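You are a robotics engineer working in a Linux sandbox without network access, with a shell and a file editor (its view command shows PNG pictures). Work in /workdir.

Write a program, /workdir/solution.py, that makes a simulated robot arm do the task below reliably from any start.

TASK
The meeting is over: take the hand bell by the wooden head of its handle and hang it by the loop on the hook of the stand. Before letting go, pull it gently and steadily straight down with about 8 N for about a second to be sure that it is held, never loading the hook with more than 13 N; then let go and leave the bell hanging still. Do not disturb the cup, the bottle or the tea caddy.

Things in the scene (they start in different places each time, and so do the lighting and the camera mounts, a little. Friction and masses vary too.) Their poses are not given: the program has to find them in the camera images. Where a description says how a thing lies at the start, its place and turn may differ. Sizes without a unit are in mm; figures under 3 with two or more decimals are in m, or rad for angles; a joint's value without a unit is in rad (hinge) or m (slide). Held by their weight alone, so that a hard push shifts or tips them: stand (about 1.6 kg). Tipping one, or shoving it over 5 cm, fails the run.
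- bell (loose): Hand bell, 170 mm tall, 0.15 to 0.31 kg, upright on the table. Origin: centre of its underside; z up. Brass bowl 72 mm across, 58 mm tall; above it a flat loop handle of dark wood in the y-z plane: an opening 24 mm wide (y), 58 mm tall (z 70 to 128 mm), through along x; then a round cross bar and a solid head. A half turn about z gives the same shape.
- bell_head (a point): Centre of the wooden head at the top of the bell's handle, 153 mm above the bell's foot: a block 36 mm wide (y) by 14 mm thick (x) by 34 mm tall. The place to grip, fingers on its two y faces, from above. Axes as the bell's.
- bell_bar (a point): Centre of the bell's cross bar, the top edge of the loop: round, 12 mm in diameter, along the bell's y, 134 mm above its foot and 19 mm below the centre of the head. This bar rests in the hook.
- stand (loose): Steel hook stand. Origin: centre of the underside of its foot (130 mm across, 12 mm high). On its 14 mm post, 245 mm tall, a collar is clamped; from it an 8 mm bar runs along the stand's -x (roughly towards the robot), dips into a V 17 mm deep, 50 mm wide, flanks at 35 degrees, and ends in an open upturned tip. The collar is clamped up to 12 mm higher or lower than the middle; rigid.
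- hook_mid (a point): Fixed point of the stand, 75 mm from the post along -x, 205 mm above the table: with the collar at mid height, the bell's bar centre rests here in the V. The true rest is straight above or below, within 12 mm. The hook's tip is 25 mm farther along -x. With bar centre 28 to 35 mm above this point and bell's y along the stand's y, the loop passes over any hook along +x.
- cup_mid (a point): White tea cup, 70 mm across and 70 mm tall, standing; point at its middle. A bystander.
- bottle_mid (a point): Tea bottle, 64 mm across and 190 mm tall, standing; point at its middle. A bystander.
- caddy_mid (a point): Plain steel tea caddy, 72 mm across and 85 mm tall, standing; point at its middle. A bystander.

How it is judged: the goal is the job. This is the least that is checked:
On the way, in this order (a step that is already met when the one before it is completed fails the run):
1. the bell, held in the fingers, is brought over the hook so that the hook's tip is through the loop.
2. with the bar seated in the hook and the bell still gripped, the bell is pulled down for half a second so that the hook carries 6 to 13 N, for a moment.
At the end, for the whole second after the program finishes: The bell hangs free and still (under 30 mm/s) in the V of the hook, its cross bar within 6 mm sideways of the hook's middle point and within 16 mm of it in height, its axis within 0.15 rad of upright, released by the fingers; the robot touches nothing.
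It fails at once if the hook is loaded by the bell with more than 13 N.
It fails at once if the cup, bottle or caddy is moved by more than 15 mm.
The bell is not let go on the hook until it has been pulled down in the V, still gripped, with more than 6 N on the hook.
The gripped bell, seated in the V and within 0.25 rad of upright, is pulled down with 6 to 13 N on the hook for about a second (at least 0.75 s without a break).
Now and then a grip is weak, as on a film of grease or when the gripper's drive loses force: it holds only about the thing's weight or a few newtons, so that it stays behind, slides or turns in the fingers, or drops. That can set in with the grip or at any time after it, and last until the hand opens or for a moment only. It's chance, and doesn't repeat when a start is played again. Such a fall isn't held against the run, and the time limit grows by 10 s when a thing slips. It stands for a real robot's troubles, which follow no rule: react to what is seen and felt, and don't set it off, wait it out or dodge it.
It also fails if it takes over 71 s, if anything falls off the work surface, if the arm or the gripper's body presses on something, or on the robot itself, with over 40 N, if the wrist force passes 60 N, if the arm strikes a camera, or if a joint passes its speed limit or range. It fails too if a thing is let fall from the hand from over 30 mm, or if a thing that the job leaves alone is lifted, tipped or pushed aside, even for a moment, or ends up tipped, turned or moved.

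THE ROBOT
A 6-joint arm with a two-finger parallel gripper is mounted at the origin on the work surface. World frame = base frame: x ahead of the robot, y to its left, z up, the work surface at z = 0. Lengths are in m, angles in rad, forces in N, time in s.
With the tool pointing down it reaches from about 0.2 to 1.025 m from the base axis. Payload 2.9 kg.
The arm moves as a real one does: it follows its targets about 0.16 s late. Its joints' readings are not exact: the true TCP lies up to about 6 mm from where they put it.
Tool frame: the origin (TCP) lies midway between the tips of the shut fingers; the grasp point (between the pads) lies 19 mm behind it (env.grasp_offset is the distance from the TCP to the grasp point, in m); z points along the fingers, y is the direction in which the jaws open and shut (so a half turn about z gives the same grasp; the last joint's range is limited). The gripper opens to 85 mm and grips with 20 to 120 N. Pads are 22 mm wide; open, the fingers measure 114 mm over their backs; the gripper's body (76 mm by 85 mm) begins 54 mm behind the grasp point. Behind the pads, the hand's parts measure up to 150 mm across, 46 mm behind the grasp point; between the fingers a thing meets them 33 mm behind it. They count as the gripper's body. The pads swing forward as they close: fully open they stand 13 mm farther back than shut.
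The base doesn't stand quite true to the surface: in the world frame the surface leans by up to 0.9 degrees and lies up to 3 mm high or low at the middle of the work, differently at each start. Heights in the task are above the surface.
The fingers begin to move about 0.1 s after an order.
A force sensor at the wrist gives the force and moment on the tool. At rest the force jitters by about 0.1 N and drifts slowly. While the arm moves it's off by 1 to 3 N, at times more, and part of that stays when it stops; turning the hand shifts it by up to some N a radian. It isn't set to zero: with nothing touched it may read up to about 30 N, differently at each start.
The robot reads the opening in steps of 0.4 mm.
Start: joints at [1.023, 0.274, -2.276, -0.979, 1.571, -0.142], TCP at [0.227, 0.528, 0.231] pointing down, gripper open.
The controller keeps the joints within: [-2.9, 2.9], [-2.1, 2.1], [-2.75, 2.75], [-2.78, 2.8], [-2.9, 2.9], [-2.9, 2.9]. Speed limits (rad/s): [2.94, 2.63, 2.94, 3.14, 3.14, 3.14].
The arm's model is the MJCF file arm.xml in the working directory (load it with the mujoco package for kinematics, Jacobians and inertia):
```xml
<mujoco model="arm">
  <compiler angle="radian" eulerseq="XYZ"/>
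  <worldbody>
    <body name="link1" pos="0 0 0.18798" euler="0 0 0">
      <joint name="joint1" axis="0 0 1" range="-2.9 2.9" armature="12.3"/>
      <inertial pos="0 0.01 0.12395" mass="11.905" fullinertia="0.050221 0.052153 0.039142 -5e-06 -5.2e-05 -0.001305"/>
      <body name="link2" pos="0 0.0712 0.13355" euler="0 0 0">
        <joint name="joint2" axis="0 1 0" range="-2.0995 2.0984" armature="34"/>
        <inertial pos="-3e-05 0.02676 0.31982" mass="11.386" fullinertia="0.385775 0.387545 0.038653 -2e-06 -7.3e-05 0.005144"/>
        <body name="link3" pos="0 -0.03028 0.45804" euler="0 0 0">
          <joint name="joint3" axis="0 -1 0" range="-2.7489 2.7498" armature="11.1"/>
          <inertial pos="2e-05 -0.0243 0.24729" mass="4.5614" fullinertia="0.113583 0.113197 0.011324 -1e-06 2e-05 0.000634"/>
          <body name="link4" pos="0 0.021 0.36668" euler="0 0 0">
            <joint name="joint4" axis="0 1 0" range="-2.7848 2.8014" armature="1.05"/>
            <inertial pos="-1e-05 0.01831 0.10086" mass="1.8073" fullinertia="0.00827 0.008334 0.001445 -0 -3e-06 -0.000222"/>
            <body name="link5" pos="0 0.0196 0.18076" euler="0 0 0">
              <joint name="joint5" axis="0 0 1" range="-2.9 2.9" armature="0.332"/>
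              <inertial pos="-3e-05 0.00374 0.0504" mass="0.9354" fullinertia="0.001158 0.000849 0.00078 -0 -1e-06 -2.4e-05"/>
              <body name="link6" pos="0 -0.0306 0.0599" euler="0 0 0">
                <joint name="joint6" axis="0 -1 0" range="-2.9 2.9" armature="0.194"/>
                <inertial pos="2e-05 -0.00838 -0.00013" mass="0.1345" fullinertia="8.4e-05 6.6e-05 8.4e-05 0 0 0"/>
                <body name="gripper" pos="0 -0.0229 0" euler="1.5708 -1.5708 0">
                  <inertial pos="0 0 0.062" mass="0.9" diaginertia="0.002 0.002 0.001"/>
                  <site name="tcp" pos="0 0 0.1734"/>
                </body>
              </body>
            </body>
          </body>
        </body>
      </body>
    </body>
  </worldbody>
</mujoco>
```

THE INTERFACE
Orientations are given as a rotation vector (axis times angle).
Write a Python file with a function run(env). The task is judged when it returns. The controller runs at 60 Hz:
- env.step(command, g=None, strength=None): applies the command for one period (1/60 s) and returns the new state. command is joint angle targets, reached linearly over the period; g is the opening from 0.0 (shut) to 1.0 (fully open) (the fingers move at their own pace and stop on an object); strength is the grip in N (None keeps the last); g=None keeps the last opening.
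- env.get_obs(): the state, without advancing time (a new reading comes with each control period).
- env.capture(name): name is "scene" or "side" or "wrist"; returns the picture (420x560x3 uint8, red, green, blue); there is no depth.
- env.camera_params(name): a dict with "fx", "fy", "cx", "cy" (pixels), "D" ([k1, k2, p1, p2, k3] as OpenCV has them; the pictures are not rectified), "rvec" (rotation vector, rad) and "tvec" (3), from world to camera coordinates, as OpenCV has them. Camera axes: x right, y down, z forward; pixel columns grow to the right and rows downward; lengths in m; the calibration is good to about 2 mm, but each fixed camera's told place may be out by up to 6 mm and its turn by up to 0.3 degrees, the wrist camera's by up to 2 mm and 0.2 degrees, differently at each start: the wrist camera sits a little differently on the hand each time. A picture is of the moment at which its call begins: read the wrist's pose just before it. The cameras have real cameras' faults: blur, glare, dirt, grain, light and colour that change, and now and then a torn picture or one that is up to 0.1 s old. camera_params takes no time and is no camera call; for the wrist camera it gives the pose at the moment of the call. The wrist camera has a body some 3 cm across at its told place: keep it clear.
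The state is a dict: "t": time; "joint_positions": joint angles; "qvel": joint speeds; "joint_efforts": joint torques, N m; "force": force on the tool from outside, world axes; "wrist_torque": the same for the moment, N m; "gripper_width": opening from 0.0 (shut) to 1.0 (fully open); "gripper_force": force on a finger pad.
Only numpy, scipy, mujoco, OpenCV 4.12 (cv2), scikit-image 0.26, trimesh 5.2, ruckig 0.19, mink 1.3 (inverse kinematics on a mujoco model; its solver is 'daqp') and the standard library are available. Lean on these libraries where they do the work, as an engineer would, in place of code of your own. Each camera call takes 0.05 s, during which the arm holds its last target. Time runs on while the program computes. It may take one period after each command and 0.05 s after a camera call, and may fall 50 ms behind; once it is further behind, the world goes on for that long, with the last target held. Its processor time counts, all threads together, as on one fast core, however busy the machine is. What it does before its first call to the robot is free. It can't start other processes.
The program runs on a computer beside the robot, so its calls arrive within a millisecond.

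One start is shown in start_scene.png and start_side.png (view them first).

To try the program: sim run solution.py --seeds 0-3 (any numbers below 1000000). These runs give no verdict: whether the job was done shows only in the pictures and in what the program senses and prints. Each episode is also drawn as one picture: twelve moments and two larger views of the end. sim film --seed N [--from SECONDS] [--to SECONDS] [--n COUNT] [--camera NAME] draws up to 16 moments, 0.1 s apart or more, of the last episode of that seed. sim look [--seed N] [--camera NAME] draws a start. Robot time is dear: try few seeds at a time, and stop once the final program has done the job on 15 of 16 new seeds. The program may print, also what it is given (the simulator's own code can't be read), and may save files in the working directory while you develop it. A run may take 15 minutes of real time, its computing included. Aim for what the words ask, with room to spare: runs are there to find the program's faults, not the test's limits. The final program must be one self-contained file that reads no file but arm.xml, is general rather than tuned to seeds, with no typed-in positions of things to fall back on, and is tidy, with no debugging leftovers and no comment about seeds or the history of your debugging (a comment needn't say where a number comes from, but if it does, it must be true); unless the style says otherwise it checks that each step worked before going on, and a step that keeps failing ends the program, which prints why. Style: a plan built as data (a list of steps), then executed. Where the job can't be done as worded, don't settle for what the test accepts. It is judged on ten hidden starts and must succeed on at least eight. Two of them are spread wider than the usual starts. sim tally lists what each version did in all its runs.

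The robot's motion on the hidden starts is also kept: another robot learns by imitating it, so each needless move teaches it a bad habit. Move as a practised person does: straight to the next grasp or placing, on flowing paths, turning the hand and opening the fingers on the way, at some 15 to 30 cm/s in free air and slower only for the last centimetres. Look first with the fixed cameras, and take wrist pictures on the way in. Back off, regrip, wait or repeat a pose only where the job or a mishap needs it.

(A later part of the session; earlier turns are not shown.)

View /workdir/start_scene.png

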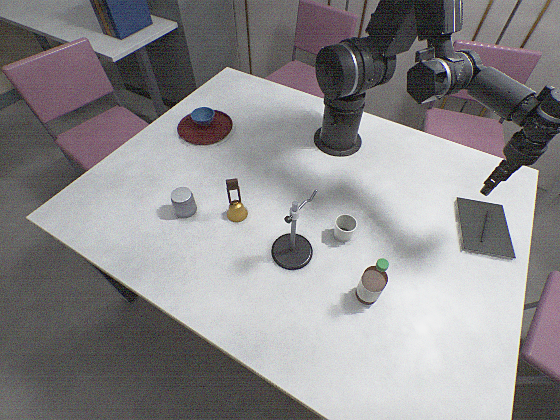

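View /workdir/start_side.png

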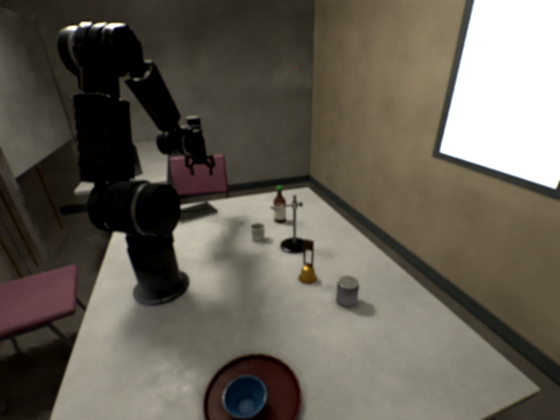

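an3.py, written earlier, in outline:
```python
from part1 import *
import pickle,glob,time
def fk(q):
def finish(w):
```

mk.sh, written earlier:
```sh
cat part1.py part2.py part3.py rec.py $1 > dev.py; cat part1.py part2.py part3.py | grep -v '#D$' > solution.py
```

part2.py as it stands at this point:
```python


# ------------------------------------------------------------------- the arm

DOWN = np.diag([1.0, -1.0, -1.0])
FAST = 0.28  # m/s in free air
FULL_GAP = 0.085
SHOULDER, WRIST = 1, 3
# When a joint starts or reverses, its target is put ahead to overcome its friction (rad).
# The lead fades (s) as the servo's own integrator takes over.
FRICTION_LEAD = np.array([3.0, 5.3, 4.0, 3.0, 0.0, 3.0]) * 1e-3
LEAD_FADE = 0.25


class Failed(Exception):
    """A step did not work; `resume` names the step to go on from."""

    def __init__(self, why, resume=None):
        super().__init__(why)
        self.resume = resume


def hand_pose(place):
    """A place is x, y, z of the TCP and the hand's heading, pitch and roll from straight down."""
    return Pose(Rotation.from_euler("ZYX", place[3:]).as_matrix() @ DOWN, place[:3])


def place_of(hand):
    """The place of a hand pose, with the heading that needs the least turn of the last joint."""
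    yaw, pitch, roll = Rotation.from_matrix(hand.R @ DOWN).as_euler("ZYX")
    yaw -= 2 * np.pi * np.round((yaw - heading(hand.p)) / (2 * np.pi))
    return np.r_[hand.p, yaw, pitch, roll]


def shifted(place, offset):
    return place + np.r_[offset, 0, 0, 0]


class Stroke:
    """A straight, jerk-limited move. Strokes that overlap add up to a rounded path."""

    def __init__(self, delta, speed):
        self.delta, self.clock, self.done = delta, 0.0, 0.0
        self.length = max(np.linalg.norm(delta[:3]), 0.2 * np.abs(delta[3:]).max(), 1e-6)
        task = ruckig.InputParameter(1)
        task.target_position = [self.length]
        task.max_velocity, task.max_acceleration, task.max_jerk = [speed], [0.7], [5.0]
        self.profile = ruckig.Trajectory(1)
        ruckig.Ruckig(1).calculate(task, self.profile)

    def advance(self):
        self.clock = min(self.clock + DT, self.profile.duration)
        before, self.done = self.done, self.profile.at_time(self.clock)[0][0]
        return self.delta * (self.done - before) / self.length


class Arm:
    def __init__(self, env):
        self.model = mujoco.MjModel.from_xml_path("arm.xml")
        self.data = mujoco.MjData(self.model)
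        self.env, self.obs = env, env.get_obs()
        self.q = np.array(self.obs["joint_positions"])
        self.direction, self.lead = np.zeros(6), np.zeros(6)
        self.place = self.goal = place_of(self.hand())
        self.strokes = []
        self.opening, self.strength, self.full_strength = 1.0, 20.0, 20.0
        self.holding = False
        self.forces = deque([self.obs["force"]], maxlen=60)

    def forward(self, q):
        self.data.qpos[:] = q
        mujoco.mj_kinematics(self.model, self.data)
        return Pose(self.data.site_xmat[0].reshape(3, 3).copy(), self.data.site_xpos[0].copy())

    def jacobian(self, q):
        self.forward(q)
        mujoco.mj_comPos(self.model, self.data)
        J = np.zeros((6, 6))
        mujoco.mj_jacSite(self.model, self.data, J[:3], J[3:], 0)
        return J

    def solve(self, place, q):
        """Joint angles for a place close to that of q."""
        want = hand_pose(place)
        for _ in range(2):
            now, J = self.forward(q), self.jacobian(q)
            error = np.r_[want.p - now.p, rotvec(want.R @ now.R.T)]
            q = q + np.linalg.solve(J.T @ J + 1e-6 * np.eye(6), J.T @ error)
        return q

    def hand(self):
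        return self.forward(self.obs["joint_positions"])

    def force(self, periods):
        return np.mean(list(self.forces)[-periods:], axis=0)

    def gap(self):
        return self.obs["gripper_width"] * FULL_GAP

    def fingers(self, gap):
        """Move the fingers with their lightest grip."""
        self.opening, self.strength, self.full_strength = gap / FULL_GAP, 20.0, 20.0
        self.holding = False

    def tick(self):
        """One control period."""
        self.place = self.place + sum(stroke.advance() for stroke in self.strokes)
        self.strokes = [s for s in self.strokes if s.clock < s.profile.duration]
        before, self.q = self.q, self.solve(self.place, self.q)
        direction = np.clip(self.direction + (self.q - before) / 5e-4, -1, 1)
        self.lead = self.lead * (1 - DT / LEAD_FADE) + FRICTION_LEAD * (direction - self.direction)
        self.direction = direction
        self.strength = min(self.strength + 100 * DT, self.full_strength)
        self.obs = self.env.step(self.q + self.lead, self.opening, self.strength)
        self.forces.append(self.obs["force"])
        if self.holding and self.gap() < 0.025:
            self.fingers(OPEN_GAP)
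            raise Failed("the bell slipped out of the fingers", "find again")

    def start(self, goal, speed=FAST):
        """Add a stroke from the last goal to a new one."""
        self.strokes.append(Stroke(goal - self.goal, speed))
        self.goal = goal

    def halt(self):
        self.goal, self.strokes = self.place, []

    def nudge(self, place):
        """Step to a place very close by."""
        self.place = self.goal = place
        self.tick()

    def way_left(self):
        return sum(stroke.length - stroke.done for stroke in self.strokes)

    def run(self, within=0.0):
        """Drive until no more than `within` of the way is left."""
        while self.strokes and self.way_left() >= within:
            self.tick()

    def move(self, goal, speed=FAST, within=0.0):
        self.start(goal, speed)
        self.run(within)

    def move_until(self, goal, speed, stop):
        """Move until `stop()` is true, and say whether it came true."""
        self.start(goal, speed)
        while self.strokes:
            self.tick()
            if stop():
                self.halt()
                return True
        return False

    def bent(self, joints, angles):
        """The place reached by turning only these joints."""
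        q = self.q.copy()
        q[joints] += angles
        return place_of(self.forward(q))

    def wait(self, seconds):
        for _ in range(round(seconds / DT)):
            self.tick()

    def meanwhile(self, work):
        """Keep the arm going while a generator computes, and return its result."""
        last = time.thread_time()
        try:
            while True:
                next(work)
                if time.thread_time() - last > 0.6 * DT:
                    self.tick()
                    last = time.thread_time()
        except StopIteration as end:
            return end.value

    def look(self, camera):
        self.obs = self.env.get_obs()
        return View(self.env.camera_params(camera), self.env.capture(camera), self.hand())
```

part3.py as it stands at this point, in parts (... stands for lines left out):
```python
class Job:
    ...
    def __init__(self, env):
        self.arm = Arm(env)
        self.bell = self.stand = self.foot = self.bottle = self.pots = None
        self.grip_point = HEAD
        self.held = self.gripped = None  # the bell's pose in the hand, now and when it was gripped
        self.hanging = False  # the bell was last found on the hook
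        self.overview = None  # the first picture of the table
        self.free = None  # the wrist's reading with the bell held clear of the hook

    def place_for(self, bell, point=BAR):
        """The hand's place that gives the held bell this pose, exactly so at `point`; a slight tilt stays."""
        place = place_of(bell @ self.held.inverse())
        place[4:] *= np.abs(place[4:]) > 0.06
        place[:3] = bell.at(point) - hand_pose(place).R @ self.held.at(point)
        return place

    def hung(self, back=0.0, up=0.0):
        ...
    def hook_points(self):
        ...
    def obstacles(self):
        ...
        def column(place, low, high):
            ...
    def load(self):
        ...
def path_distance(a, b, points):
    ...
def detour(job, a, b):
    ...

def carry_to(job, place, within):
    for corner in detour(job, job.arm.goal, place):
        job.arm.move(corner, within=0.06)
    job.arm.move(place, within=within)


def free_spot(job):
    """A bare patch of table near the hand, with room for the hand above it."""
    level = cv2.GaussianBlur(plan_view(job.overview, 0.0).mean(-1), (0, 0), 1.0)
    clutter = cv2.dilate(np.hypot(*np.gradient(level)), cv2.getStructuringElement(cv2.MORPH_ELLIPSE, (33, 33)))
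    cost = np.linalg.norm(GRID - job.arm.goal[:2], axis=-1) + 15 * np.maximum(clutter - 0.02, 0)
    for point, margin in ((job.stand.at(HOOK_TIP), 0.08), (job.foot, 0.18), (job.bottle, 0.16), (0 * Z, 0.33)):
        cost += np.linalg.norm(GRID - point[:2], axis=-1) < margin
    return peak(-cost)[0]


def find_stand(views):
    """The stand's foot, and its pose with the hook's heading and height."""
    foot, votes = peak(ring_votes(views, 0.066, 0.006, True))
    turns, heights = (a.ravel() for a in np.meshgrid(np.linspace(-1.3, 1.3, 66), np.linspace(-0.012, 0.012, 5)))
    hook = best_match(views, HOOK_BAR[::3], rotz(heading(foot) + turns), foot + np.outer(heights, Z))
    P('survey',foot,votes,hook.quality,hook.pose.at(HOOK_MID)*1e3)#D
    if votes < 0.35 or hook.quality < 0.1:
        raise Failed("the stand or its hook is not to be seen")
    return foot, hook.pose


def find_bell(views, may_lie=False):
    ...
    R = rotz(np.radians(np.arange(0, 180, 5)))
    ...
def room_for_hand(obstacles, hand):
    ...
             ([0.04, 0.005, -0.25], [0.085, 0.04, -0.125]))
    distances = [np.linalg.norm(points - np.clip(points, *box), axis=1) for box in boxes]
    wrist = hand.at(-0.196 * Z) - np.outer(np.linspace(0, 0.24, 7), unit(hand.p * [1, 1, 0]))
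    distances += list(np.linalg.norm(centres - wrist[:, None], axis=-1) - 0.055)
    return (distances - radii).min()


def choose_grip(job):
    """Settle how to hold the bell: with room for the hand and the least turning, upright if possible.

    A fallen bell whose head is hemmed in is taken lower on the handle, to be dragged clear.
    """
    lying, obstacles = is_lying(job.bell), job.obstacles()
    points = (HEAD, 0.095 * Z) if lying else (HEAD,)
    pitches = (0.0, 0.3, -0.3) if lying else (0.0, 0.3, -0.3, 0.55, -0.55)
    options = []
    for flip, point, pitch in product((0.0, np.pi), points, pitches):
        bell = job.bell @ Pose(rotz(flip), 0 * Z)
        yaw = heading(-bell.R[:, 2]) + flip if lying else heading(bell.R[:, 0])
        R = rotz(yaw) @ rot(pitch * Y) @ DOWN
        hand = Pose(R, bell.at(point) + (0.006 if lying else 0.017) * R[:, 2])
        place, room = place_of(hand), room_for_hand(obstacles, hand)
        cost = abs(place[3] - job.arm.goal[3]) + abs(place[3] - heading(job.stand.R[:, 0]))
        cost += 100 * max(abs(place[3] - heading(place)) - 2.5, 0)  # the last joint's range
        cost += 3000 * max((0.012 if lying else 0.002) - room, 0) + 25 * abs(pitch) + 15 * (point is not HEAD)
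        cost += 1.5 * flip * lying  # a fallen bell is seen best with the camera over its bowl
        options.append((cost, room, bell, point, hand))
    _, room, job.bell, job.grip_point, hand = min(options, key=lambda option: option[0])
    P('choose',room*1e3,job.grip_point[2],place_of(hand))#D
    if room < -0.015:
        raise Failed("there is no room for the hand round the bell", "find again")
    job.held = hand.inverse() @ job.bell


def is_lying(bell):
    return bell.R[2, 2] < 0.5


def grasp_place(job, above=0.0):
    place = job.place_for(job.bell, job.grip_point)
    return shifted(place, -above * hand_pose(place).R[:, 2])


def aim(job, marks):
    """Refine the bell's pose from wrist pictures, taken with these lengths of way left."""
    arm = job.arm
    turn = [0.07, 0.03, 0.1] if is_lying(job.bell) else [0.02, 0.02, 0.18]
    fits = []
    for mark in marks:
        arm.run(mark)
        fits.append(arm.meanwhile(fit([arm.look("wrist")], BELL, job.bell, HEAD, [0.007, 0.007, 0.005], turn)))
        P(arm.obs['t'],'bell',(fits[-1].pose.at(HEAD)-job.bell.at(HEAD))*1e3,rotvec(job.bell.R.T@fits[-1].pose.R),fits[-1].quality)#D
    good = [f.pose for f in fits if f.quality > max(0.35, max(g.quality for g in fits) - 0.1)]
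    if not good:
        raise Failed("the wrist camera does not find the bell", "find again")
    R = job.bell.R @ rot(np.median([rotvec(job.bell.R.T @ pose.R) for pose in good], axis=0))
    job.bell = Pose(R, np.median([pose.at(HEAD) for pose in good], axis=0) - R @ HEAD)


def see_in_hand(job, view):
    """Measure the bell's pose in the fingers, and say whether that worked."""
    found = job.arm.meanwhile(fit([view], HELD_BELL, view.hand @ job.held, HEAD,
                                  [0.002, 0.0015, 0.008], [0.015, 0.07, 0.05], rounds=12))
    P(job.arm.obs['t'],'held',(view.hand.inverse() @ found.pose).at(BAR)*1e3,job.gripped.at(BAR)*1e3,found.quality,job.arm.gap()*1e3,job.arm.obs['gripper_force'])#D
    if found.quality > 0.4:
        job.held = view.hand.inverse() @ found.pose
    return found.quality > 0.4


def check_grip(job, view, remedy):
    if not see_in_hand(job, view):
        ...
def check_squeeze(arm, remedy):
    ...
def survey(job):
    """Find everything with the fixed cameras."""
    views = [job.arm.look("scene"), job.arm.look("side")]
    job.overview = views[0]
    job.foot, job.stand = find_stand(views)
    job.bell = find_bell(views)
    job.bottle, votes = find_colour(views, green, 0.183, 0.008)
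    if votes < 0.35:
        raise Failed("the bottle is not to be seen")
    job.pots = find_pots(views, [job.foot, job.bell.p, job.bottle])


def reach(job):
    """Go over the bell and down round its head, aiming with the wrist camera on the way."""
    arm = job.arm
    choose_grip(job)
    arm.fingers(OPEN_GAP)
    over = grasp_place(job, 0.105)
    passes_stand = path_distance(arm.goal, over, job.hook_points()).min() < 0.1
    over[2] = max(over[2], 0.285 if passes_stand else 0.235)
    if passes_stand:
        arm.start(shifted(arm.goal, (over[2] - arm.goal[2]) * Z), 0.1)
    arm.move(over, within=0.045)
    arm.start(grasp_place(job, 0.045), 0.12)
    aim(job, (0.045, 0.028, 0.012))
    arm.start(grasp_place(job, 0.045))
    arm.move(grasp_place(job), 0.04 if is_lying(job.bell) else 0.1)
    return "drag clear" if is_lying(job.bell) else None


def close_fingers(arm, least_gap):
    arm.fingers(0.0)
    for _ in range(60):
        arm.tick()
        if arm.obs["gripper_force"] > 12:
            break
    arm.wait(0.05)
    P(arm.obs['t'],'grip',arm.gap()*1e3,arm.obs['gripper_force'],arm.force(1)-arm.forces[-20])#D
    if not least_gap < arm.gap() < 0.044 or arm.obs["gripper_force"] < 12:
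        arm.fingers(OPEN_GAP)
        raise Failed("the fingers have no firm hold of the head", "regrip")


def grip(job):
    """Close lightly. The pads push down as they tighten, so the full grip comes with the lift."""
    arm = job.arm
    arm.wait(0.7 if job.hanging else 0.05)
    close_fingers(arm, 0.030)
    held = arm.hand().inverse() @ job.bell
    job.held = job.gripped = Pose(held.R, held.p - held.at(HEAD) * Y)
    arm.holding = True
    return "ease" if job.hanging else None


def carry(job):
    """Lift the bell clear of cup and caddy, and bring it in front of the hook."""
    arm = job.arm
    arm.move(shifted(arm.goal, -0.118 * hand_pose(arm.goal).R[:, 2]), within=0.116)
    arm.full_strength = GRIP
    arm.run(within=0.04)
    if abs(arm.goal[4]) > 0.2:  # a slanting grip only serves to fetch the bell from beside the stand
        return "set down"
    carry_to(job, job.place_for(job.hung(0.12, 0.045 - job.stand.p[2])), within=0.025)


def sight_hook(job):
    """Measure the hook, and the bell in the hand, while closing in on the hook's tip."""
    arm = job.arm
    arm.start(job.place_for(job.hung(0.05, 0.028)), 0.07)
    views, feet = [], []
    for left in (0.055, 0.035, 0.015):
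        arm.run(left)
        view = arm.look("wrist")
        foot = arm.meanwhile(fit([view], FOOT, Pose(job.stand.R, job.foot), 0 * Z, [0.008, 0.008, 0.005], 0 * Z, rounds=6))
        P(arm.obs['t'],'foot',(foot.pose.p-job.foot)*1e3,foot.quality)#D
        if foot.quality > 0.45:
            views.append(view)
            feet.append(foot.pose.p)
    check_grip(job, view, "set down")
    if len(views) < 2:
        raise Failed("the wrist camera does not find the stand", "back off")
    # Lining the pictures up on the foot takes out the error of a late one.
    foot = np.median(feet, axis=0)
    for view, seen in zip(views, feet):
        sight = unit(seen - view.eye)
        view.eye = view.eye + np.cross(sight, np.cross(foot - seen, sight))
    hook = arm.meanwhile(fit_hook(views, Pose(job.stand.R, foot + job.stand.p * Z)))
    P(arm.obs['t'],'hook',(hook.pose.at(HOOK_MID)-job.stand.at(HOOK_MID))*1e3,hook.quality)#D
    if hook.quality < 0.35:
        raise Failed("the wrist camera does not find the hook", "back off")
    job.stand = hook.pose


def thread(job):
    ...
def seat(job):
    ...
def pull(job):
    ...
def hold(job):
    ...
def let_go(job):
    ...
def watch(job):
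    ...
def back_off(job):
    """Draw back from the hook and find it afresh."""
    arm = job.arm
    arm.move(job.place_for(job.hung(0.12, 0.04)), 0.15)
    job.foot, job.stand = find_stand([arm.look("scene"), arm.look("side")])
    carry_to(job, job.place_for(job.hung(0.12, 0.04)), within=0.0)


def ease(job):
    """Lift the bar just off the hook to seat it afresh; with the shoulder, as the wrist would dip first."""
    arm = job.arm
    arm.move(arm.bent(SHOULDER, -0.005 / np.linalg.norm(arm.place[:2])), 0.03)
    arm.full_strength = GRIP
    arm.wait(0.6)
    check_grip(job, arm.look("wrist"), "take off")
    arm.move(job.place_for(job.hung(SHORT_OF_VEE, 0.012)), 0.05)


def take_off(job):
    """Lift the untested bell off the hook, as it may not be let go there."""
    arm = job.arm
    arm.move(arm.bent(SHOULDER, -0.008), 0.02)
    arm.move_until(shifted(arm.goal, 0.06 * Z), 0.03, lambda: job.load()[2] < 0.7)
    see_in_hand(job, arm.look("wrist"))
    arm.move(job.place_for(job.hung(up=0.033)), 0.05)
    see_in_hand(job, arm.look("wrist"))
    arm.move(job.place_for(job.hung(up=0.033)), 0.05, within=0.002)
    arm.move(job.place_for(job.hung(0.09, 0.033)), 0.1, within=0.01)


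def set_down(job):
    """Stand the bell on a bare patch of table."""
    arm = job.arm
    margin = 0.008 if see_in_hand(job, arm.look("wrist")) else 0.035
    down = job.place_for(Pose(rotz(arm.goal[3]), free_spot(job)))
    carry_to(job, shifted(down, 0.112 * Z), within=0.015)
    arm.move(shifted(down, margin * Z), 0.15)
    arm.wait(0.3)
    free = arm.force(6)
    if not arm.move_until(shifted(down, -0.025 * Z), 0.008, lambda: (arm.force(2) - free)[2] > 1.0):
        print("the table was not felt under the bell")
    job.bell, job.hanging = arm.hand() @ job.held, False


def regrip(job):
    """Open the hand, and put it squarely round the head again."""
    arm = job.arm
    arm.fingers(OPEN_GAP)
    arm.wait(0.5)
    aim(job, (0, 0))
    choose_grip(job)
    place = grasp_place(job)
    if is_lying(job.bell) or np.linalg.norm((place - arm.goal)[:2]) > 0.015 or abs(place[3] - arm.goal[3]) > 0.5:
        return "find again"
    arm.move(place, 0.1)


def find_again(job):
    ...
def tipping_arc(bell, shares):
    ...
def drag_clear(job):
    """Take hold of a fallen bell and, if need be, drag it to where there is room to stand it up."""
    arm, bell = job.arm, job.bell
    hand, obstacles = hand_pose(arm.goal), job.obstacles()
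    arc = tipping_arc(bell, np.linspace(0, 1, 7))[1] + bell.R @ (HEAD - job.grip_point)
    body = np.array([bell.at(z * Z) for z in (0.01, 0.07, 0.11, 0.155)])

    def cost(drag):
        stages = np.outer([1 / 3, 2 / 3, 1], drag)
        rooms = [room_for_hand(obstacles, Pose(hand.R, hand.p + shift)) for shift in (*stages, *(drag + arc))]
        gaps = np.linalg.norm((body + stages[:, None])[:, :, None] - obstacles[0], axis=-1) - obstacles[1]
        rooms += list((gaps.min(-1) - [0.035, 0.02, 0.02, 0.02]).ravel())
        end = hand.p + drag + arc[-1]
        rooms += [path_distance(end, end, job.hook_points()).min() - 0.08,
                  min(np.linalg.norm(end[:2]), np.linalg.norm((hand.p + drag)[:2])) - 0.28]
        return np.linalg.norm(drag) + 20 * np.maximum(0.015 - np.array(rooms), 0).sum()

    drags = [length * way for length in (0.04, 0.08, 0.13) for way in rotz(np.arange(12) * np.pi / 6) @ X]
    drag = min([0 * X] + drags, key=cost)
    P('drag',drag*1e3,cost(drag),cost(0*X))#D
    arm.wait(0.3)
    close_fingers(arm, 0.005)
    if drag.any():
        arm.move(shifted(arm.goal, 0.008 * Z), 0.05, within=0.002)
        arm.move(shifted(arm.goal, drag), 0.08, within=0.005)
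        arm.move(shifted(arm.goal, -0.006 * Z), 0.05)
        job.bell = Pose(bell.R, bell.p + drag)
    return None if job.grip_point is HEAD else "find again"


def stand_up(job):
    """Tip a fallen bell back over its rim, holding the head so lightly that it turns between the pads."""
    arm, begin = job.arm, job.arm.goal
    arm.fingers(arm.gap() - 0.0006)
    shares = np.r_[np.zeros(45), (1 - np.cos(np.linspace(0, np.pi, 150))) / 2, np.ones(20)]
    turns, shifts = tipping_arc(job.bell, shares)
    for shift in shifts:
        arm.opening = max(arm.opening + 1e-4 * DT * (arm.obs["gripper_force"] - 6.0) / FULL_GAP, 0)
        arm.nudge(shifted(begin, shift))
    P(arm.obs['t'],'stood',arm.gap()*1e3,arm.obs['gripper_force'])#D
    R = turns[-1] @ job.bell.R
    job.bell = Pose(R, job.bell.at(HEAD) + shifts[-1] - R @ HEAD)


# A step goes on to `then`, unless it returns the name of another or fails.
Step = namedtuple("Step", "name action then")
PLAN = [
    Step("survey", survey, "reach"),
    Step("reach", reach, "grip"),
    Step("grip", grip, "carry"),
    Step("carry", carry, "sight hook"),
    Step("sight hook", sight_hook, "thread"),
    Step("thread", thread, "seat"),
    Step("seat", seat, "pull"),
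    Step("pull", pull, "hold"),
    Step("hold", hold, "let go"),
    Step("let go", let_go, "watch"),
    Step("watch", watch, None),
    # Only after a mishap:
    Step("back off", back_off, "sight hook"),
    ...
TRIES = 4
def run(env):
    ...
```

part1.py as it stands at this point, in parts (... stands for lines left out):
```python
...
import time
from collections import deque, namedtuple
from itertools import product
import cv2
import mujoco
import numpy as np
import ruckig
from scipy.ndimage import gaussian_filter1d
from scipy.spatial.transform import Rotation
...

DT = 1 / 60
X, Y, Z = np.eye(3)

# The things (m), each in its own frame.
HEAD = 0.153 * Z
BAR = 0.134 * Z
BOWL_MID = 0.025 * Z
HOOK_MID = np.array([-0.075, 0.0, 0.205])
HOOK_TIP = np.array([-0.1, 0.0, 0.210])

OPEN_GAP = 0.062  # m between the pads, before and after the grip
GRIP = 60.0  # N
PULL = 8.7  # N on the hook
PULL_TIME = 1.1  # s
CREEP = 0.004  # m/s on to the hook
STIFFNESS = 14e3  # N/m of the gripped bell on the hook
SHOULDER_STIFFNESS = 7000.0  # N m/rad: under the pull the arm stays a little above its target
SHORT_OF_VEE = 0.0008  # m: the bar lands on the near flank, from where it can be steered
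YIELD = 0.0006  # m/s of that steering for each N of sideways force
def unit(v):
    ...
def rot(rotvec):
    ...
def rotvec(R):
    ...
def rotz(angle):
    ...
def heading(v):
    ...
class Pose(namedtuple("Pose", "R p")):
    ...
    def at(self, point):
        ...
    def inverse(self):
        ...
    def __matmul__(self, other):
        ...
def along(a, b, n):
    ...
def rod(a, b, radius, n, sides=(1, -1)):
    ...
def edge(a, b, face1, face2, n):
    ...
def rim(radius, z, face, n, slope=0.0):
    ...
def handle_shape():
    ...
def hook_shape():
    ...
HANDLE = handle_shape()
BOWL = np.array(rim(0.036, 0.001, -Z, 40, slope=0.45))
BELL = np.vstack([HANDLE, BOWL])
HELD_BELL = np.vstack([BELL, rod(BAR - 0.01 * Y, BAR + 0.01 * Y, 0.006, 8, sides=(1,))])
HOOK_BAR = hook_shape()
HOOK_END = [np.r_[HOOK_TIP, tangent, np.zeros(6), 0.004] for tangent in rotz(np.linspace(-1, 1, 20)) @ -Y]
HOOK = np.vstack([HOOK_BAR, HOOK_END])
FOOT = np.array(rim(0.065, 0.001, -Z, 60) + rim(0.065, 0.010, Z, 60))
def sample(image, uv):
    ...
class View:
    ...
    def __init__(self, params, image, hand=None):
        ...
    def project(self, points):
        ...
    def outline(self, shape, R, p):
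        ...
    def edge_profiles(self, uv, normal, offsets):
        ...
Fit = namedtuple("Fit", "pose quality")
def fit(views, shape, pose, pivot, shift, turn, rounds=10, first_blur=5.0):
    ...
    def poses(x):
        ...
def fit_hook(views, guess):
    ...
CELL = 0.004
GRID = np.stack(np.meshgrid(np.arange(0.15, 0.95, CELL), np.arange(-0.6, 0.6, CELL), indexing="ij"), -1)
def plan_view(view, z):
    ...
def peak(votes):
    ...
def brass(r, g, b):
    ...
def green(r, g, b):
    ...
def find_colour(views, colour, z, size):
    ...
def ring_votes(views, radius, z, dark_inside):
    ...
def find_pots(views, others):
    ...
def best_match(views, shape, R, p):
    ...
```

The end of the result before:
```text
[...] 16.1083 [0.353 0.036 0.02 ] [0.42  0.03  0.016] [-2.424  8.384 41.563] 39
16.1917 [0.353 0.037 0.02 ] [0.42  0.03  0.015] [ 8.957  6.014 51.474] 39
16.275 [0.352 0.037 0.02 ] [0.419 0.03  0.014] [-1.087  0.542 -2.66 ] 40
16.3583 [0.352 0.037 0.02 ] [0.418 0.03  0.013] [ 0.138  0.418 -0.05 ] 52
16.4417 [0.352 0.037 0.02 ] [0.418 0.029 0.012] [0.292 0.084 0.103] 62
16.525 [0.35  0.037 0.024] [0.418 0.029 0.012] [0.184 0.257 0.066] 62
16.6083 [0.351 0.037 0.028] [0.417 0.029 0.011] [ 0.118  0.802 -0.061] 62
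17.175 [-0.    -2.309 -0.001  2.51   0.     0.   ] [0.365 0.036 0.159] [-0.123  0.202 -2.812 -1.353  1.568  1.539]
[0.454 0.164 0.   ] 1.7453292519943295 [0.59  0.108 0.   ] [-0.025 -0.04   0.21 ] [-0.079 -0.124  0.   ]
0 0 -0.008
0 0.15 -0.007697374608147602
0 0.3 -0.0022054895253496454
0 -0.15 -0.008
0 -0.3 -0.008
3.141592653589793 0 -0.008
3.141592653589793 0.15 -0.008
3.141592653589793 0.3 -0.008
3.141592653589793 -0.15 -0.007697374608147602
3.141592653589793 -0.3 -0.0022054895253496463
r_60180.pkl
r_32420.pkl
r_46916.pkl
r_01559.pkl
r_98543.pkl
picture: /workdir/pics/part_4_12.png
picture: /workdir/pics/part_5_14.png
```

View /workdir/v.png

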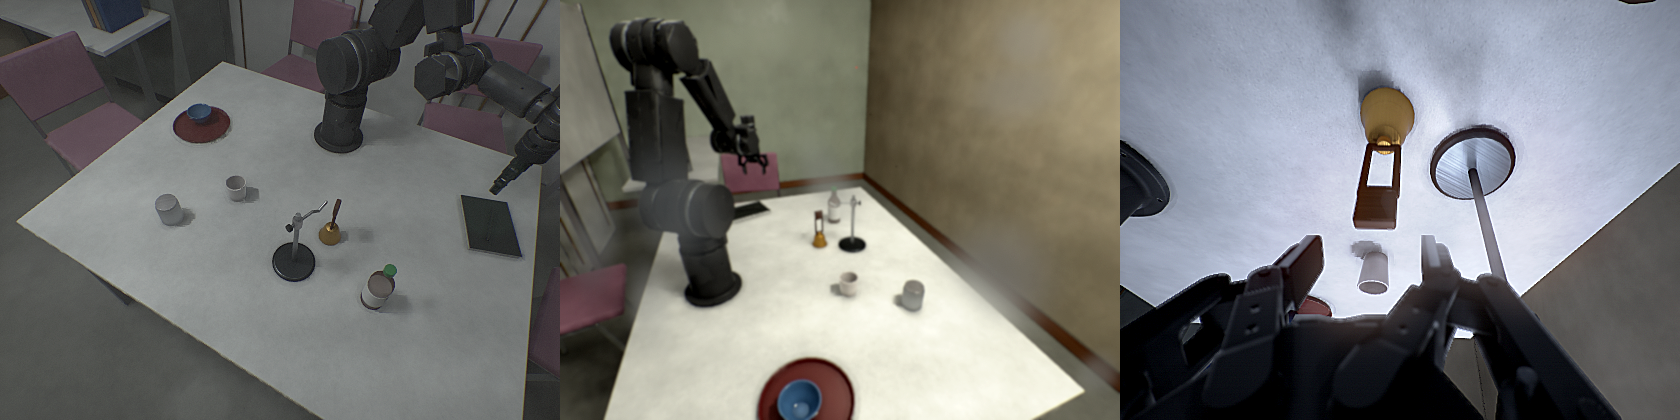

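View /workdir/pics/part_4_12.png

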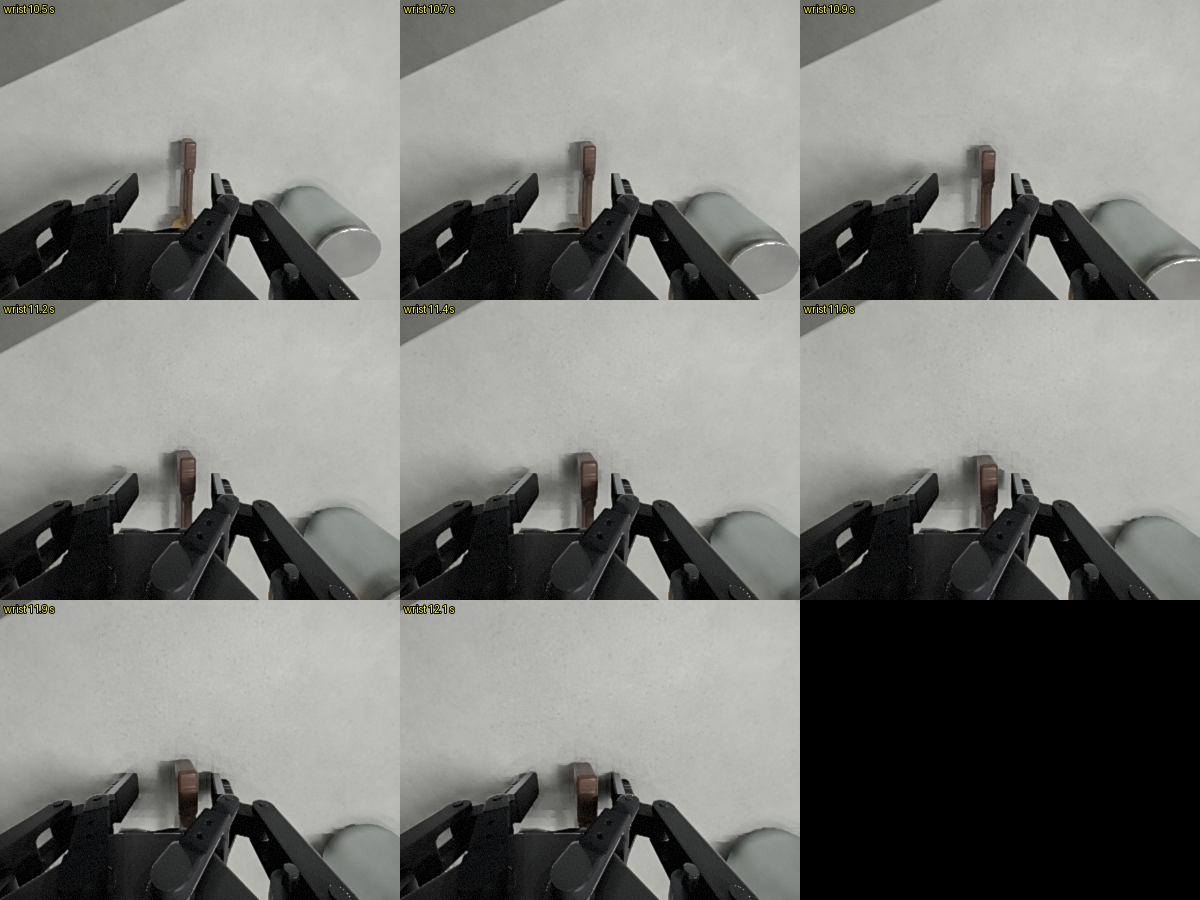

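```bash
cd /workdir; python - <<'E'
def rep(a,b,new):
    global s
    i=s.index(a);j=s.index(b,i) if b else len(s);s=s[:i]+new+s[j:]
def sub(a,b):
    global s
    assert a in s,a
    s=s.replace(a,b)
s=open('part2.py').read()
sub("SHOULDER, WRIST = 1, 3\n","SHOULDER, ELBOW, WRIST = 1, 2, 3\nELBOW_STOP = -2.72  # rad\nJOINT_SPEED = 1.8  # rad/s\n")
rep('    def solve','    def hand(','''    def solve(self, place, q):
        """Joint angles for a place close to that of q. Where the elbow can fold no further, the hand leans."""
        want, weights = hand_pose(place), np.repeat([1.0, 0.005], 3)
        for _ in range(2):
            now, J = self.forward(q), self.jacobian(q) * weights[:, None]
            error = np.r_[want.p - now.p, rotvec(want.R @ now.R.T)] * weights
            step = np.linalg.lstsq(J, error, rcond=1e-4)[0]
            fold = ELBOW_STOP - q[ELBOW]
            if step[ELBOW] < fold:
                others = np.linalg.lstsq(np.delete(J, ELBOW, 1), error - J[:, ELBOW] * fold, rcond=1e-4)[0]
                step = np.insert(others, ELBOW, fold)
            q = q + step
        return q

''')
sub('''    def advance(self):
        self.clock = min(self.clock + DT,''','''    def advance(self, seconds):
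        self.clock = min(self.clock + seconds,''')
sub("stroke.advance()","stroke.advance(self.pace * DT)")
sub("        self.strokes = []\n        self.opening","        self.strokes, self.pace = [], 1.0\n        self.opening")
sub("        direction = np.clip","        self.pace = np.clip(self.pace + 0.1 * (JOINT_SPEED - np.abs(self.q - before).max() / DT), 0.2, 1.0)\n        direction = np.clip")
sub('''def shifted(''','''def lowest_upright(place):
    """How low the TCP can be here with the hand upright: the fourth joint must stay 0.195 m from the second."""
    return 0.125 + np.sqrt(max(0.195 ** 2 - (np.linalg.norm(place[:2]) - 0.245) ** 2, 0))


def shifted(''')
sub('''    def wait(''','''    def lift_off(self, height):
        """Rise out of a contact, with the shoulder alone: the wrist would start sooner and press down."""
        self.move(self.bent(SHOULDER, -height / np.linalg.norm(self.place[:2])), 0.03)

    def touch_down(self, depth):
        """Sink slowly, at most so far, until something is felt; say whether it was."""
        self.wait(0.25)
        free = self.force(5)
        return self.move_until(shifted(self.goal, -depth * Z), 0.008, lambda: (self.force(2) - free)[2] > 1.3)

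    def wait(''')
open('part2.py','w').write(s)

s=open('part3.py').read()
sub("        self.overview = None  # the first picture of the table\n","")
sub("    job.overview = views[0]\n","")
rep('def free_spot','def find_stand','')
rep('def choose_grip','def is_lying','''def choose_grip(job):
    """Settle how to hold the bell: with room for the hand and the least turning.

    The proper grip is from straight above on the head's narrow faces. Where that is hemmed in,
    the hand slants or takes the broad faces, or a fallen bell's loop, to draw the bell clear first.
    """
    lying, obstacles = is_lying(job.bell), job.obstacles()
    if job.hanging:
        holds, pitches = [(HEAD, 0.0)], [0.0]
    elif lying:
        holds, pitches = [(HEAD, 0.0), (LOOP_MID, 0.0)], [0.0, 0.3, -0.3]
    else:
        holds, pitches = [(HEAD, 0.0), (HEAD, np.pi / 2)], [0.0, 0.14, -0.14, 0.35, -0.35, 0.6, -0.6]
    options = []
    for flip, (makeshift, (point, twist)), pitch in product((0.0, np.pi), enumerate(holds), pitches):
        bell = job.bell @ Pose(rotz(flip), 0 * Z)
        yaw = heading(-bell.R[:, 2]) + flip if lying else heading(bell.R[:, 0]) + twist
        R = rotz(yaw) @ rot(pitch * Y) @ DOWN
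        hand = Pose(R, bell.at(point) + (0.006 if lying else 0.017) * R[:, 2])
        place, room = place_of(hand), np.inf if job.hanging else room_for_hand(obstacles, hand)
        cost = abs(place[3] - job.arm.goal[3]) + abs(place[3] - heading(job.stand.R[:, 0]))
        cost += 300 * max(abs(place[3] - heading(place)) - 2.5, 0)  # the last joint's range
        cost += 3000 * max((0.012 if lying else 0.005) - room, 0) + 25 * abs(pitch) + 10 * makeshift
        cost += 2.5 * flip * lying  # a fallen bell is seen best with the camera over its bowl
        options.append((cost, room, bell, point, hand))
    _, room, job.bell, job.grip_point, hand = min(options, key=lambda option: option[0])
    P('choose',room*1e3,job.grip_point[2],place_of(hand))#D
    if room < -0.015:
        raise Failed("there is no room for the hand round the bell", "find again")
    job.held = hand.inverse() @ job.bell


def choose_shift(job, bell, onward, stands_at):
    """The shortest clear, level shift of hand and bell to where the bell can be stood and gripped properly.

    `onward` lists the hand's further shifts for standing it, and `stands_at` is where it would stand unshifted.
    """
    hand, obstacles = hand_pose(job.arm.goal), job.obstacles()
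    spine = np.array([bell.at(z * Z) for z in (0.01, 0.07, 0.11, 0.155)])

    def room_round(points):
        return (np.linalg.norm(points[..., None, :] - obstacles[0], axis=-1) - obstacles[1]).min(-1)

    def cost(shift):
        stages, end = np.outer([1 / 3, 2 / 3, 1], shift), stands_at + shift
        rooms = [room_for_hand(obstacles, Pose(hand.R, hand.p + stage)) for stage in (*stages, *(shift + onward))]
        rooms += list((room_round(spine + stages[:, None]) - [0.035, 0.02, 0.02, 0.02]).ravel())
        rooms += [room_round(end) - 0.045, path_distance(end, end, job.hook_points()).min() - 0.085]
        too_near = max(0.44 - np.linalg.norm(end[:2]), 0) + max(0.40 - np.linalg.norm((hand.p + shift)[:2]), 0)
        return np.linalg.norm(shift) + 20 * np.maximum(0.015 - np.array(rooms), 0).sum() + 5 * too_near

    ways = rotz(np.arange(12) * np.pi / 6) @ X
    return min([0 * X] + [length * way for length in (0.04, 0.07, 0.11, 0.16) for way in ways], key=cost)


''')
rep('def aim','def see_in_hand','''def aim(job, marks):
    """Refine the bell's pose from wrist pictures, taken with these lengths of way left."""
    arm = job.arm
    guesses, turn = [job.bell], [0.02, 0.02, 0.18]
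    if is_lying(job.bell):  # the fixed cameras can hardly tell a flat head from one on edge
        guesses, turn = [job.bell, job.bell @ Pose(rotz(np.pi / 2), 0 * Z)], [0.06, 0.06, 0.1]
    fits = [[] for _ in guesses]
    for mark in marks:
        arm.run(mark)
        view = arm.look("wrist")
        for guess, found in zip(guesses, fits):
            found.append(arm.meanwhile(fit([view], BELL, guess, HEAD, [0.007, 0.007, 0.005], turn)))
            P(arm.obs['t'],'bell',(found[-1].pose.at(HEAD)-guess.at(HEAD))*1e3,rotvec(guess.R.T@found[-1].pose.R),found[-1].quality)#D
    guess, found = max(zip(guesses, fits), key=lambda pair: sum(f.quality for f in pair[1]))
    good = [f.pose for f in found if f.quality > max(0.38, max(g.quality for g in found) - 0.1)]
    if not good:
        raise Failed("the wrist camera does not find the bell", "find again")
    R = guess.R @ rot(np.median([rotvec(guess.R.T @ pose.R) for pose in good], axis=0))
    job.held = job.held @ job.bell.inverse() @ guess
    job.bell = Pose(R, np.median([pose.at(HEAD) for pose in good], axis=0) - R @ HEAD)


''')
sub("[0.015, 0.07, 0.05], rounds=12","[0.025, 0.07, 0.05], rounds=12")
sub('''    arm.start(grasp_place(job, 0.045), 0.12)
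    aim(job, (0.045, 0.028, 0.012))
    arm.start(grasp_place(job, 0.045))
    arm.move(grasp_place(job), 0.04 if is_lying(job.bell) else 0.1)
    return "drag clear" if is_lying(job.bell) else None
''','''    lying = is_lying(job.bell)
    aiming_height = 0.08 if lying else 0.045
    arm.start(grasp_place(job, aiming_height), 0.12)
    aim(job, (0.045, 0.028, 0.012))
    arm.start(grasp_place(job, aiming_height))
    arm.move(grasp_place(job, 0.012 if lying else 0.0), 0.1)
    return "drag clear" if lying else None
''')
sub('''    place = job.place_for(job.bell, job.grip_point)
''','''    place = job.place_for(job.bell, job.grip_point, slight=0.2 if is_lying(job.bell) else 0.06)
''')
sub("point=BAR):","point=BAR, slight=0.06):");sub("np.abs(place[4:]) > 0.06","np.abs(place[4:]) > slight")
sub("arm.gap() < 0.044","arm.gap() < 0.047")
rep('    close_fingers(arm, 0.030)','def sight_hook','''    held = arm.hand().inverse() @ job.bell
    narrow_faces = abs(held.R[1, 1]) > 0.7
    close_fingers(arm, 0.030 if narrow_faces else 0.010)
    # The pads centre the head between them and square it up.
    R = rot(-np.arcsin(held.R[1, 2]) * X) @ held.R
    job.held = job.gripped = Pose(R, arm.hand().inverse().at(job.bell.at(HEAD)) * [1, 0, 1] - R @ HEAD)
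    arm.least_gap = 0.025 if narrow_faces else 0.006
    if job.hanging:
        return "ease"
    return None if narrow_faces and -held.R[2, 2] > np.cos(0.18) else "draw out"


def carry(job):
    """Lift the bell clear of cup and caddy, and bring it in front of the hook."""
    arm = job.arm
    beside_hook = path_distance(arm.goal, arm.goal, job.hook_points()).min() < 0.1
    arm.move(shifted(arm.goal, -0.118 * hand_pose(arm.goal).R[:, 2]), within=0.116)
    arm.full_strength = GRIP
    arm.run(within=0.02 if beside_hook else 0.04)
    carry_to(job, before_hook(job), within=0.025)


''')
sub('def find_stand','''def before_hook(job):
    place = job.place_for(job.hung(0.12, 0.045 - job.stand.p[2]))
    place[2] = max(place[2], lowest_upright(place))
    return place


def find_stand''')
sub('''    views, feet = [], []
    for left in (0.055, 0.035, 0.015):
        arm.run(left)
''','''    views, feet, way = [], [], arm.strokes[-1].length
    for share in (0.76, 0.48, 0.2):
        arm.run(share * way)
''')
sub("arm.move(job.place_for(job.hung(0.12, 0.04)), 0.15)","arm.move(job.place_for(job.hung(0.06, 0.028)), 0.1, within=0.01)\n    arm.move(before_hook(job), 0.15)")
sub("job.place_for(job.hung(0.12, 0.04)), within","before_hook(job), within")
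sub("; with the shoulder, as the wrist would dip first.",".")
sub("arm.move(arm.bent(SHOULDER, -0.005 / np.linalg.norm(arm.place[:2])), 0.03)","arm.lift_off(0.005)")
sub("arm.move(arm.bent(SHOULDER, -0.008), 0.02)","arm.lift_off(0.004)")
rep('def set_down','def regrip','''def draw_out(job):
    """Just lift a bell that is held in a makeshift grip, to move it to where there is room."""
    job.arm.lift_off(0.008)


def set_down(job):
    """Stand the bell on the table nearby, where it can be gripped properly."""
    arm = job.arm
    margin = 0.008 if see_in_hand(job, arm.look("wrist")) else 0.035
    bell = hand_pose(arm.goal) @ job.held
    below = bell.at(HEAD) * [1, 1, 0] + job.table * Z
    height = (bell.p - below)[2]
    shift = choose_shift(job, bell, np.outer([0.5, 1], -height * Z), below)
    P(arm.obs['t'],'shift',shift*1e3,height*1e3)#D
    down = job.place_for(Pose(rotz(heading(bell.R[:, 0])), below + shift))
    arm.move(shifted(down, height * Z), 0.2, within=0.005)
    arm.move(shifted(down, min(margin, height) * Z), 0.15)
    if not arm.touch_down(margin + 0.02):
        raise Failed("the table is not felt under the bell")
    job.bell, job.hanging = arm.hand() @ job.held, False


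''')
sub("        self.free = None","        self.table = 0.0  # the height of the table where the bell was picked up\n        self.free = None")
sub('''        return "ease"
    return None if narrow''','''        return "ease"
    job.table = job.bell.p[2]
    return None if narrow''')
sub(" > 0.015 or abs(place[3] - arm.goal[3]) > 0.5:"," > 0.02:")
sub('''        return "find again"
    arm.move(place, 0.1)
''','''        return "find again"
    arm.start(np.r_[place[:3], arm.goal[3:]], 0.05)
    arm.move(place)
    return None
''')
rep('''    hand, obstacles = hand_pose(arm.goal), job.obstacles()
    arc''','    if drag.any()','''    if not arm.touch_down(0.045):
        raise Failed("the table is not felt beside the bell", "find again")
    arm.lift_off(0.009)
    arc = tipping_arc(bell, np.linspace(0, 1, 7))[1]
    drag = choose_shift(job, bell, arc + bell.R @ (HEAD - job.grip_point), (bell.at(HEAD) + arc[-1]) * [1, 1, 0])
    P(arm.obs['t'],'drag',drag*1e3,arm.goal[2]*1e3,bell.at(HEAD)*1e3)#D
    arm.wait(0.4)
    close_fingers(arm, 0.005)
''')
open('part3.py','w').write(s)
s=open('part2.py').read()
s=s.replace("        self.holding = False\n        self.forces","        self.least_gap = None  # fingers closer than this have lost what they held\n        self.forces").replace("self.holding = False","self.least_gap = None").replace("self.holding and self.gap() < 0.025","self.least_gap and self.gap() < self.least_gap")
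open('part2.py','w').write(s)
s=open('part1.py').read()
sub("BOWL_MID =","LOOP_MID = 0.095 * Z\nBOWL_MID =")
open('part1.py','w').write(s)
E
sh mk.sh; cat > scan.py <<'E'
from an3 import *
import subprocess,os
Ps=[pickle.load(open(f,'rb'))[1][0] for f in glob.glob('data/r_*')];ref=Ps[0]
orb=cv2.SIFT_create();g=lambda a:cv2.equalizeHist(cv2.GaussianBlur(cv2.cvtColor(a,cv2.COLOR_RGB2GRAY),(0,0),1))
par=dict(ref[1],rvec=np.mean([p[1]['rvec'] for p in Ps],0),tvec=np.mean([p[1]['tvec'] for p in Ps],0))
R=[]
for s in range(16,130):
    f=subprocess.run(['sim','look','--seed',str(s)],capture_output=True,text=True).stdout.split()[-1];im=cv2.imread(f)[...,::-1]
    v=View(par,im);b,_=find_colour([v],brass,.025,.015);ft,_=peak(ring_votes([v],.066,.006,True))
    y=heading(ft)+np.linspace(-1,1,50);h=best_match([v],HOOK_BAR[::3],rotz(y),np.tile(ft,(50,1))).pose
    R.append([s,np.linalg.norm(b),np.linalg.norm(ft),np.linalg.norm((h.at(HOOK_TIP)-b)[:2]),b[0]-ft[0]])
R=np.array(R);np.set_printoptions(precision=3)
for k in(1,2,3):print(R[np.argsort(R[:,k])[:5]])
print(R[np.argsort(-R[:,4])[:4]])
E
python scan.py
```

```text
[[ 32.      0.413   0.554   0.163  -0.168]
 [ 20.      0.423   0.631   0.291  -0.264]
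 [ 68.      0.435   0.566   0.156  -0.172]
 [109.      0.439   0.703   0.18   -0.264]
 [ 27.      0.439   0.608   0.12   -0.196]]
[[ 59.      0.602   0.514   0.232   0.072]
 [103.      0.496   0.523   0.23   -0.124]
 [ 54.      0.634   0.523   0.473   0.04 ]
 [ 70.      0.514   0.527   0.2    -0.056]
 [ 61.      0.484   0.545   0.211  -0.056]]
[[106.      0.496   0.582   0.03   -0.108]
 [ 43.      0.474   0.569   0.044  -0.116]
 [113.      0.557   0.688   0.05   -0.144]
 [ 64.      0.464   0.601   0.07   -0.156]
 [ 72.      0.479   0.63    0.073  -0.152]]
[[92.     0.656  0.55   0.454  0.092]
 [59.     0.602  0.514  0.232  0.072]
 [54.     0.634  0.523  0.473  0.04 ]
 [30.     0.671  0.604  0.395  0.008]]
```

```bash
cd /workdir; grep -q '"draw out", draw_out' part3.py || sed -i 's/^    Step("back off"/    Step("draw out", draw_out, "set down"),\n    Step("back off"/; s/# Only after a mishap:/# Only for a hemmed-in bell or after a mishap:/' part3.py; sh mk.sh; sim run dev.py --seeds 106,43,15,32,59 | grep -v -E ' (foot) \[|drawn'
```

```text
seed 106: stopped at 4.69 s: joint 4 passed its speed limit (4.69 s, 0.14 s of it while the program computed)
  peaks (forces smoothed over 0.04 s; joint_speed as a share of its limit): {'wrist_N': 1.71, 'joint_speed': 1.13}
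  printed:
    survey [ 0.58 -0.12  0.  ] 0.66 0.42 [ 520.41 -168.05  217.  ]
    find [ 474. -192.    0.] 0.84 0.44 [0. 0. 1.] [0. 0. 1.]
    choose 16.86 0.15 [ 0.48 -0.19  0.14  0.09 -0.6  -0.  ]
    3.84 bell [10.4   6.29 -2.64] [-0.01 -0.02 -0.26] 0.34
    4.04 bell [12.19  5.15  0.1 ] [-0.02 -0.02 -0.44] 0.36
    4.22 bell [11.25  5.3  -0.25] [-0.01 -0.   -0.38] 0.38
seed 43: stopped at 3.92 s: the force at the wrist passed 60 N (3.92 s, 0.12 s of it while the program computed)
  peaks (forces smoothed over 0.04 s; joint_speed as a share of its limit): {'wrist_N': 62.58, 'joint_speed': 0.26}
  printed:
    survey [ 0.53 -0.1   0.  ] 0.65 0.39 [ 477.36 -149.16  217.  ]
    find [ 418. -176.    0.] 0.73 0.45 [0. 0. 1.] [0. 0. 1.]
    choose 10.35 0.15 [ 0.42 -0.18  0.14 -0.79 -0.6   0.  ]
    3.61 bell [-10.01  -7.55  -1.04] [ 0.   -0.03 -0.03] 0.3
    3.79 bell [-5.1  -6.77 -2.95] [-0.01  0.   -0.16] 0.28
seed 15: ran (20.42 s, 0.13 s of it while the program computed)
  peaks (forces smoothed over 0.04 s; joint_speed as a share of its limit): {'wrist_N': 13.39, 'joint_speed': 0.43}
  printed:
    survey [0.59 0.11 0.  ] 0.75 0.36 [520.89 137.13 205.  ]
    find [454. 164.   0.] 0.93 0.76 [0. 0. 1.] [0. 0. 1.]
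    choose 15.36 0.15 [0.46 0.15 0.14 1.75 0.6  0.  ]
    2.52 bell [-3.88 -0.33  3.2 ] [-0.01 -0.01 -0.05] 0.76
    2.72 bell [-3.94 -0.21  3.4 ] [-0.01 -0.   -0.04] 0.75
    2.9 bell [-3.95 -0.22  3.34] [-0.01 -0.01 -0.04] 0.74
    4.03 grip 35.36 20.18 [-0.53  0.2   4.41]
    4.55 held [10.58 -0.82  0.5 ] [10.94  0.03 -0.16] 0.63 35.36 20.03
    4.55 shift [-35.    60.62   0.  ] 6.68
    7.03 bell [-0.18 -2.61 -0.57] [-0.01  0.    0.02] 0.7
    7.1 bell [-0.18 -2.6  -0.56] [-0.01  0.    0.03] 0.71
    choose 43.75 0.15 [0.42 0.22 0.14 1.73 0.   0.  ]
    8.5 grip 35.74 24.25 [-0.9   0.47  1.65]
    11.92 held [-3.18 -0.82  0.26] [-0.68  0.    2.38] 0.61 34.98 61.49
    12.07 hook [-1.66 -4.82  5.43] 0.47
    14.68 contact 1.45 [-0.81  0.25  3.06]
    nobuild [ 2.63 -0.53  7.3 ] 1.8
    17.28 [ 1.7  -0.85  7.88]
    pulled for 1.1 s with 7.3 to 8.5 N on the hook
    19.12 still [1.84 0.18] [ 0.19  1.92 -1.14] [ 0.   -0.01 -0.01] 0.63
    the bell hangs still on the hook
    tag 46916
seed 32: ran (18.66 s, 0.17 s of it while the program computed)
  peaks (forces smoothed over 0.04 s; joint_speed as a share of its limit): {'wrist_N': 13.97, 'joint_speed': 0.41}
  printed:
    survey [ 0.56 -0.02  0.  ] 0.69 0.48 [487.34 -12.84 217.  ]
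    find [398. 140.   0.] 0.95 0.73 [0. 0. 1.] [0. 0. 1.]
    choose 95.86 0.15 [0.4  0.14 0.14 1.22 0.   0.  ]
    2.22 bell [-0.77  2.61 -1.95] [-0.01 -0.01 -0.01] 0.59
    2.41 bell [-0.55  3.33  0.62] [-0.02 -0.01  0.  ] 0.62
    2.59 bell [-0.78  3.1   0.02] [-0.02 -0.01 -0.01] 0.63
    3.71 grip 38.02 18.94 [-0.71 -1.28 10.41]
    6.58 held [1.   0.66 1.53] [0.22 0.   3.83] 0.68 35.74 57.68
    6.72 hook [ 8.49  6.03 -0.38] 0.55
    10.91 contact 3.02 [-0.8   0.2  -3.29]
    12.21 [-3.53  0.18  7.88]
    pulled for 1.1 s with 7.8 to 8.4 N on the hook
    17.31 still [1.79 0.16] [-0.5   0.46 -3.47] [ 0.01 -0.02  0.01] 0.68
    the bell hangs still on the hook
    tag 89931
seed 59: ran (16.62 s, 0.12 s of it while the program computed)
  peaks (forces smoothed over 0.04 s; joint_speed as a share of its limit): {'wrist_N': 5.43, 'joint_speed': 0.28}
  printed:
    survey [0.52 0.01 0.  ] 0.73 0.4 [443.    11.76 199.  ]
    find [ 586. -136.    0.] 0.95 0.7 [0. 0. 1.] [0. 0. 1.]
    choose 87.6 0.15 [ 0.59 -0.14  0.14 -0.44  0.    0.  ]
    3.77 bell [ 1.92 -0.26  2.49] [-0.01 -0.02  0.08] 0.62
    3.95 bell [ 1.84 -0.24  2.72] [-0.01 -0.02  0.09] 0.64
    4.13 bell [ 1.67 -0.08  2.48] [-0.01 -0.02  0.09] 0.65
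    5.25 grip 38.02 19.76 [-0.86 -0.65  3.78]
    8.7 held [ 0.77 -0.19 -0.83] [0.26 0.   2.04] 0.64 35.74 60.17
    8.87 hook [ 7.99 15.31  0.97] 0.61
    12.15 contact 2.12 [-0.64 -0.01  0.41]
    13.68 [0.51 0.15 7.99]
    pulled for 1.1 s with 7.8 to 8.4 N on the hook
    15.32 still [0.18 0.18] [-0.99  0.3  -2.36] [-0.01 -0.02 -0.  ] 0.62
    the bell hangs still on the hook
    tag 53186
5 run
```

```bash
cd /workdir; sim film --seed 106 --from 3.2 --to 4.7 --n 4 --camera wrist; sim film --seed 106 --from 3.2 --to 4.7 --n 4 --camera side; sim film --seed 43 --from 3.0 --to 3.9 --n 4 --camera wrist; sim film --seed 43 --from 3.0 --to 3.9 --n 4 --camera side; python -c "
import cv2,numpy as np
cv2.imwrite('v.png',cv2.resize(np.vstack([cv2.imread('pics/part_%s.png'%n) for n in ('6_106','7_106','8_43','9_43')]),None,fx=1.4,fy=1.4))"
```

View /workdir/v.png

```text
picture: /workdir/pics/part_6_106.png
picture: /workdir/pics/part_7_106.png
picture: /workdir/pics/part_8_43.png
picture: /workdir/pics/part_9_43.png
```

```text
read_image /workdir/v.png failed: ret.returncode=1, ret.stderr=b'convert: the picture is 1680x5040 pixels; each side may be at most 4096\n'
```

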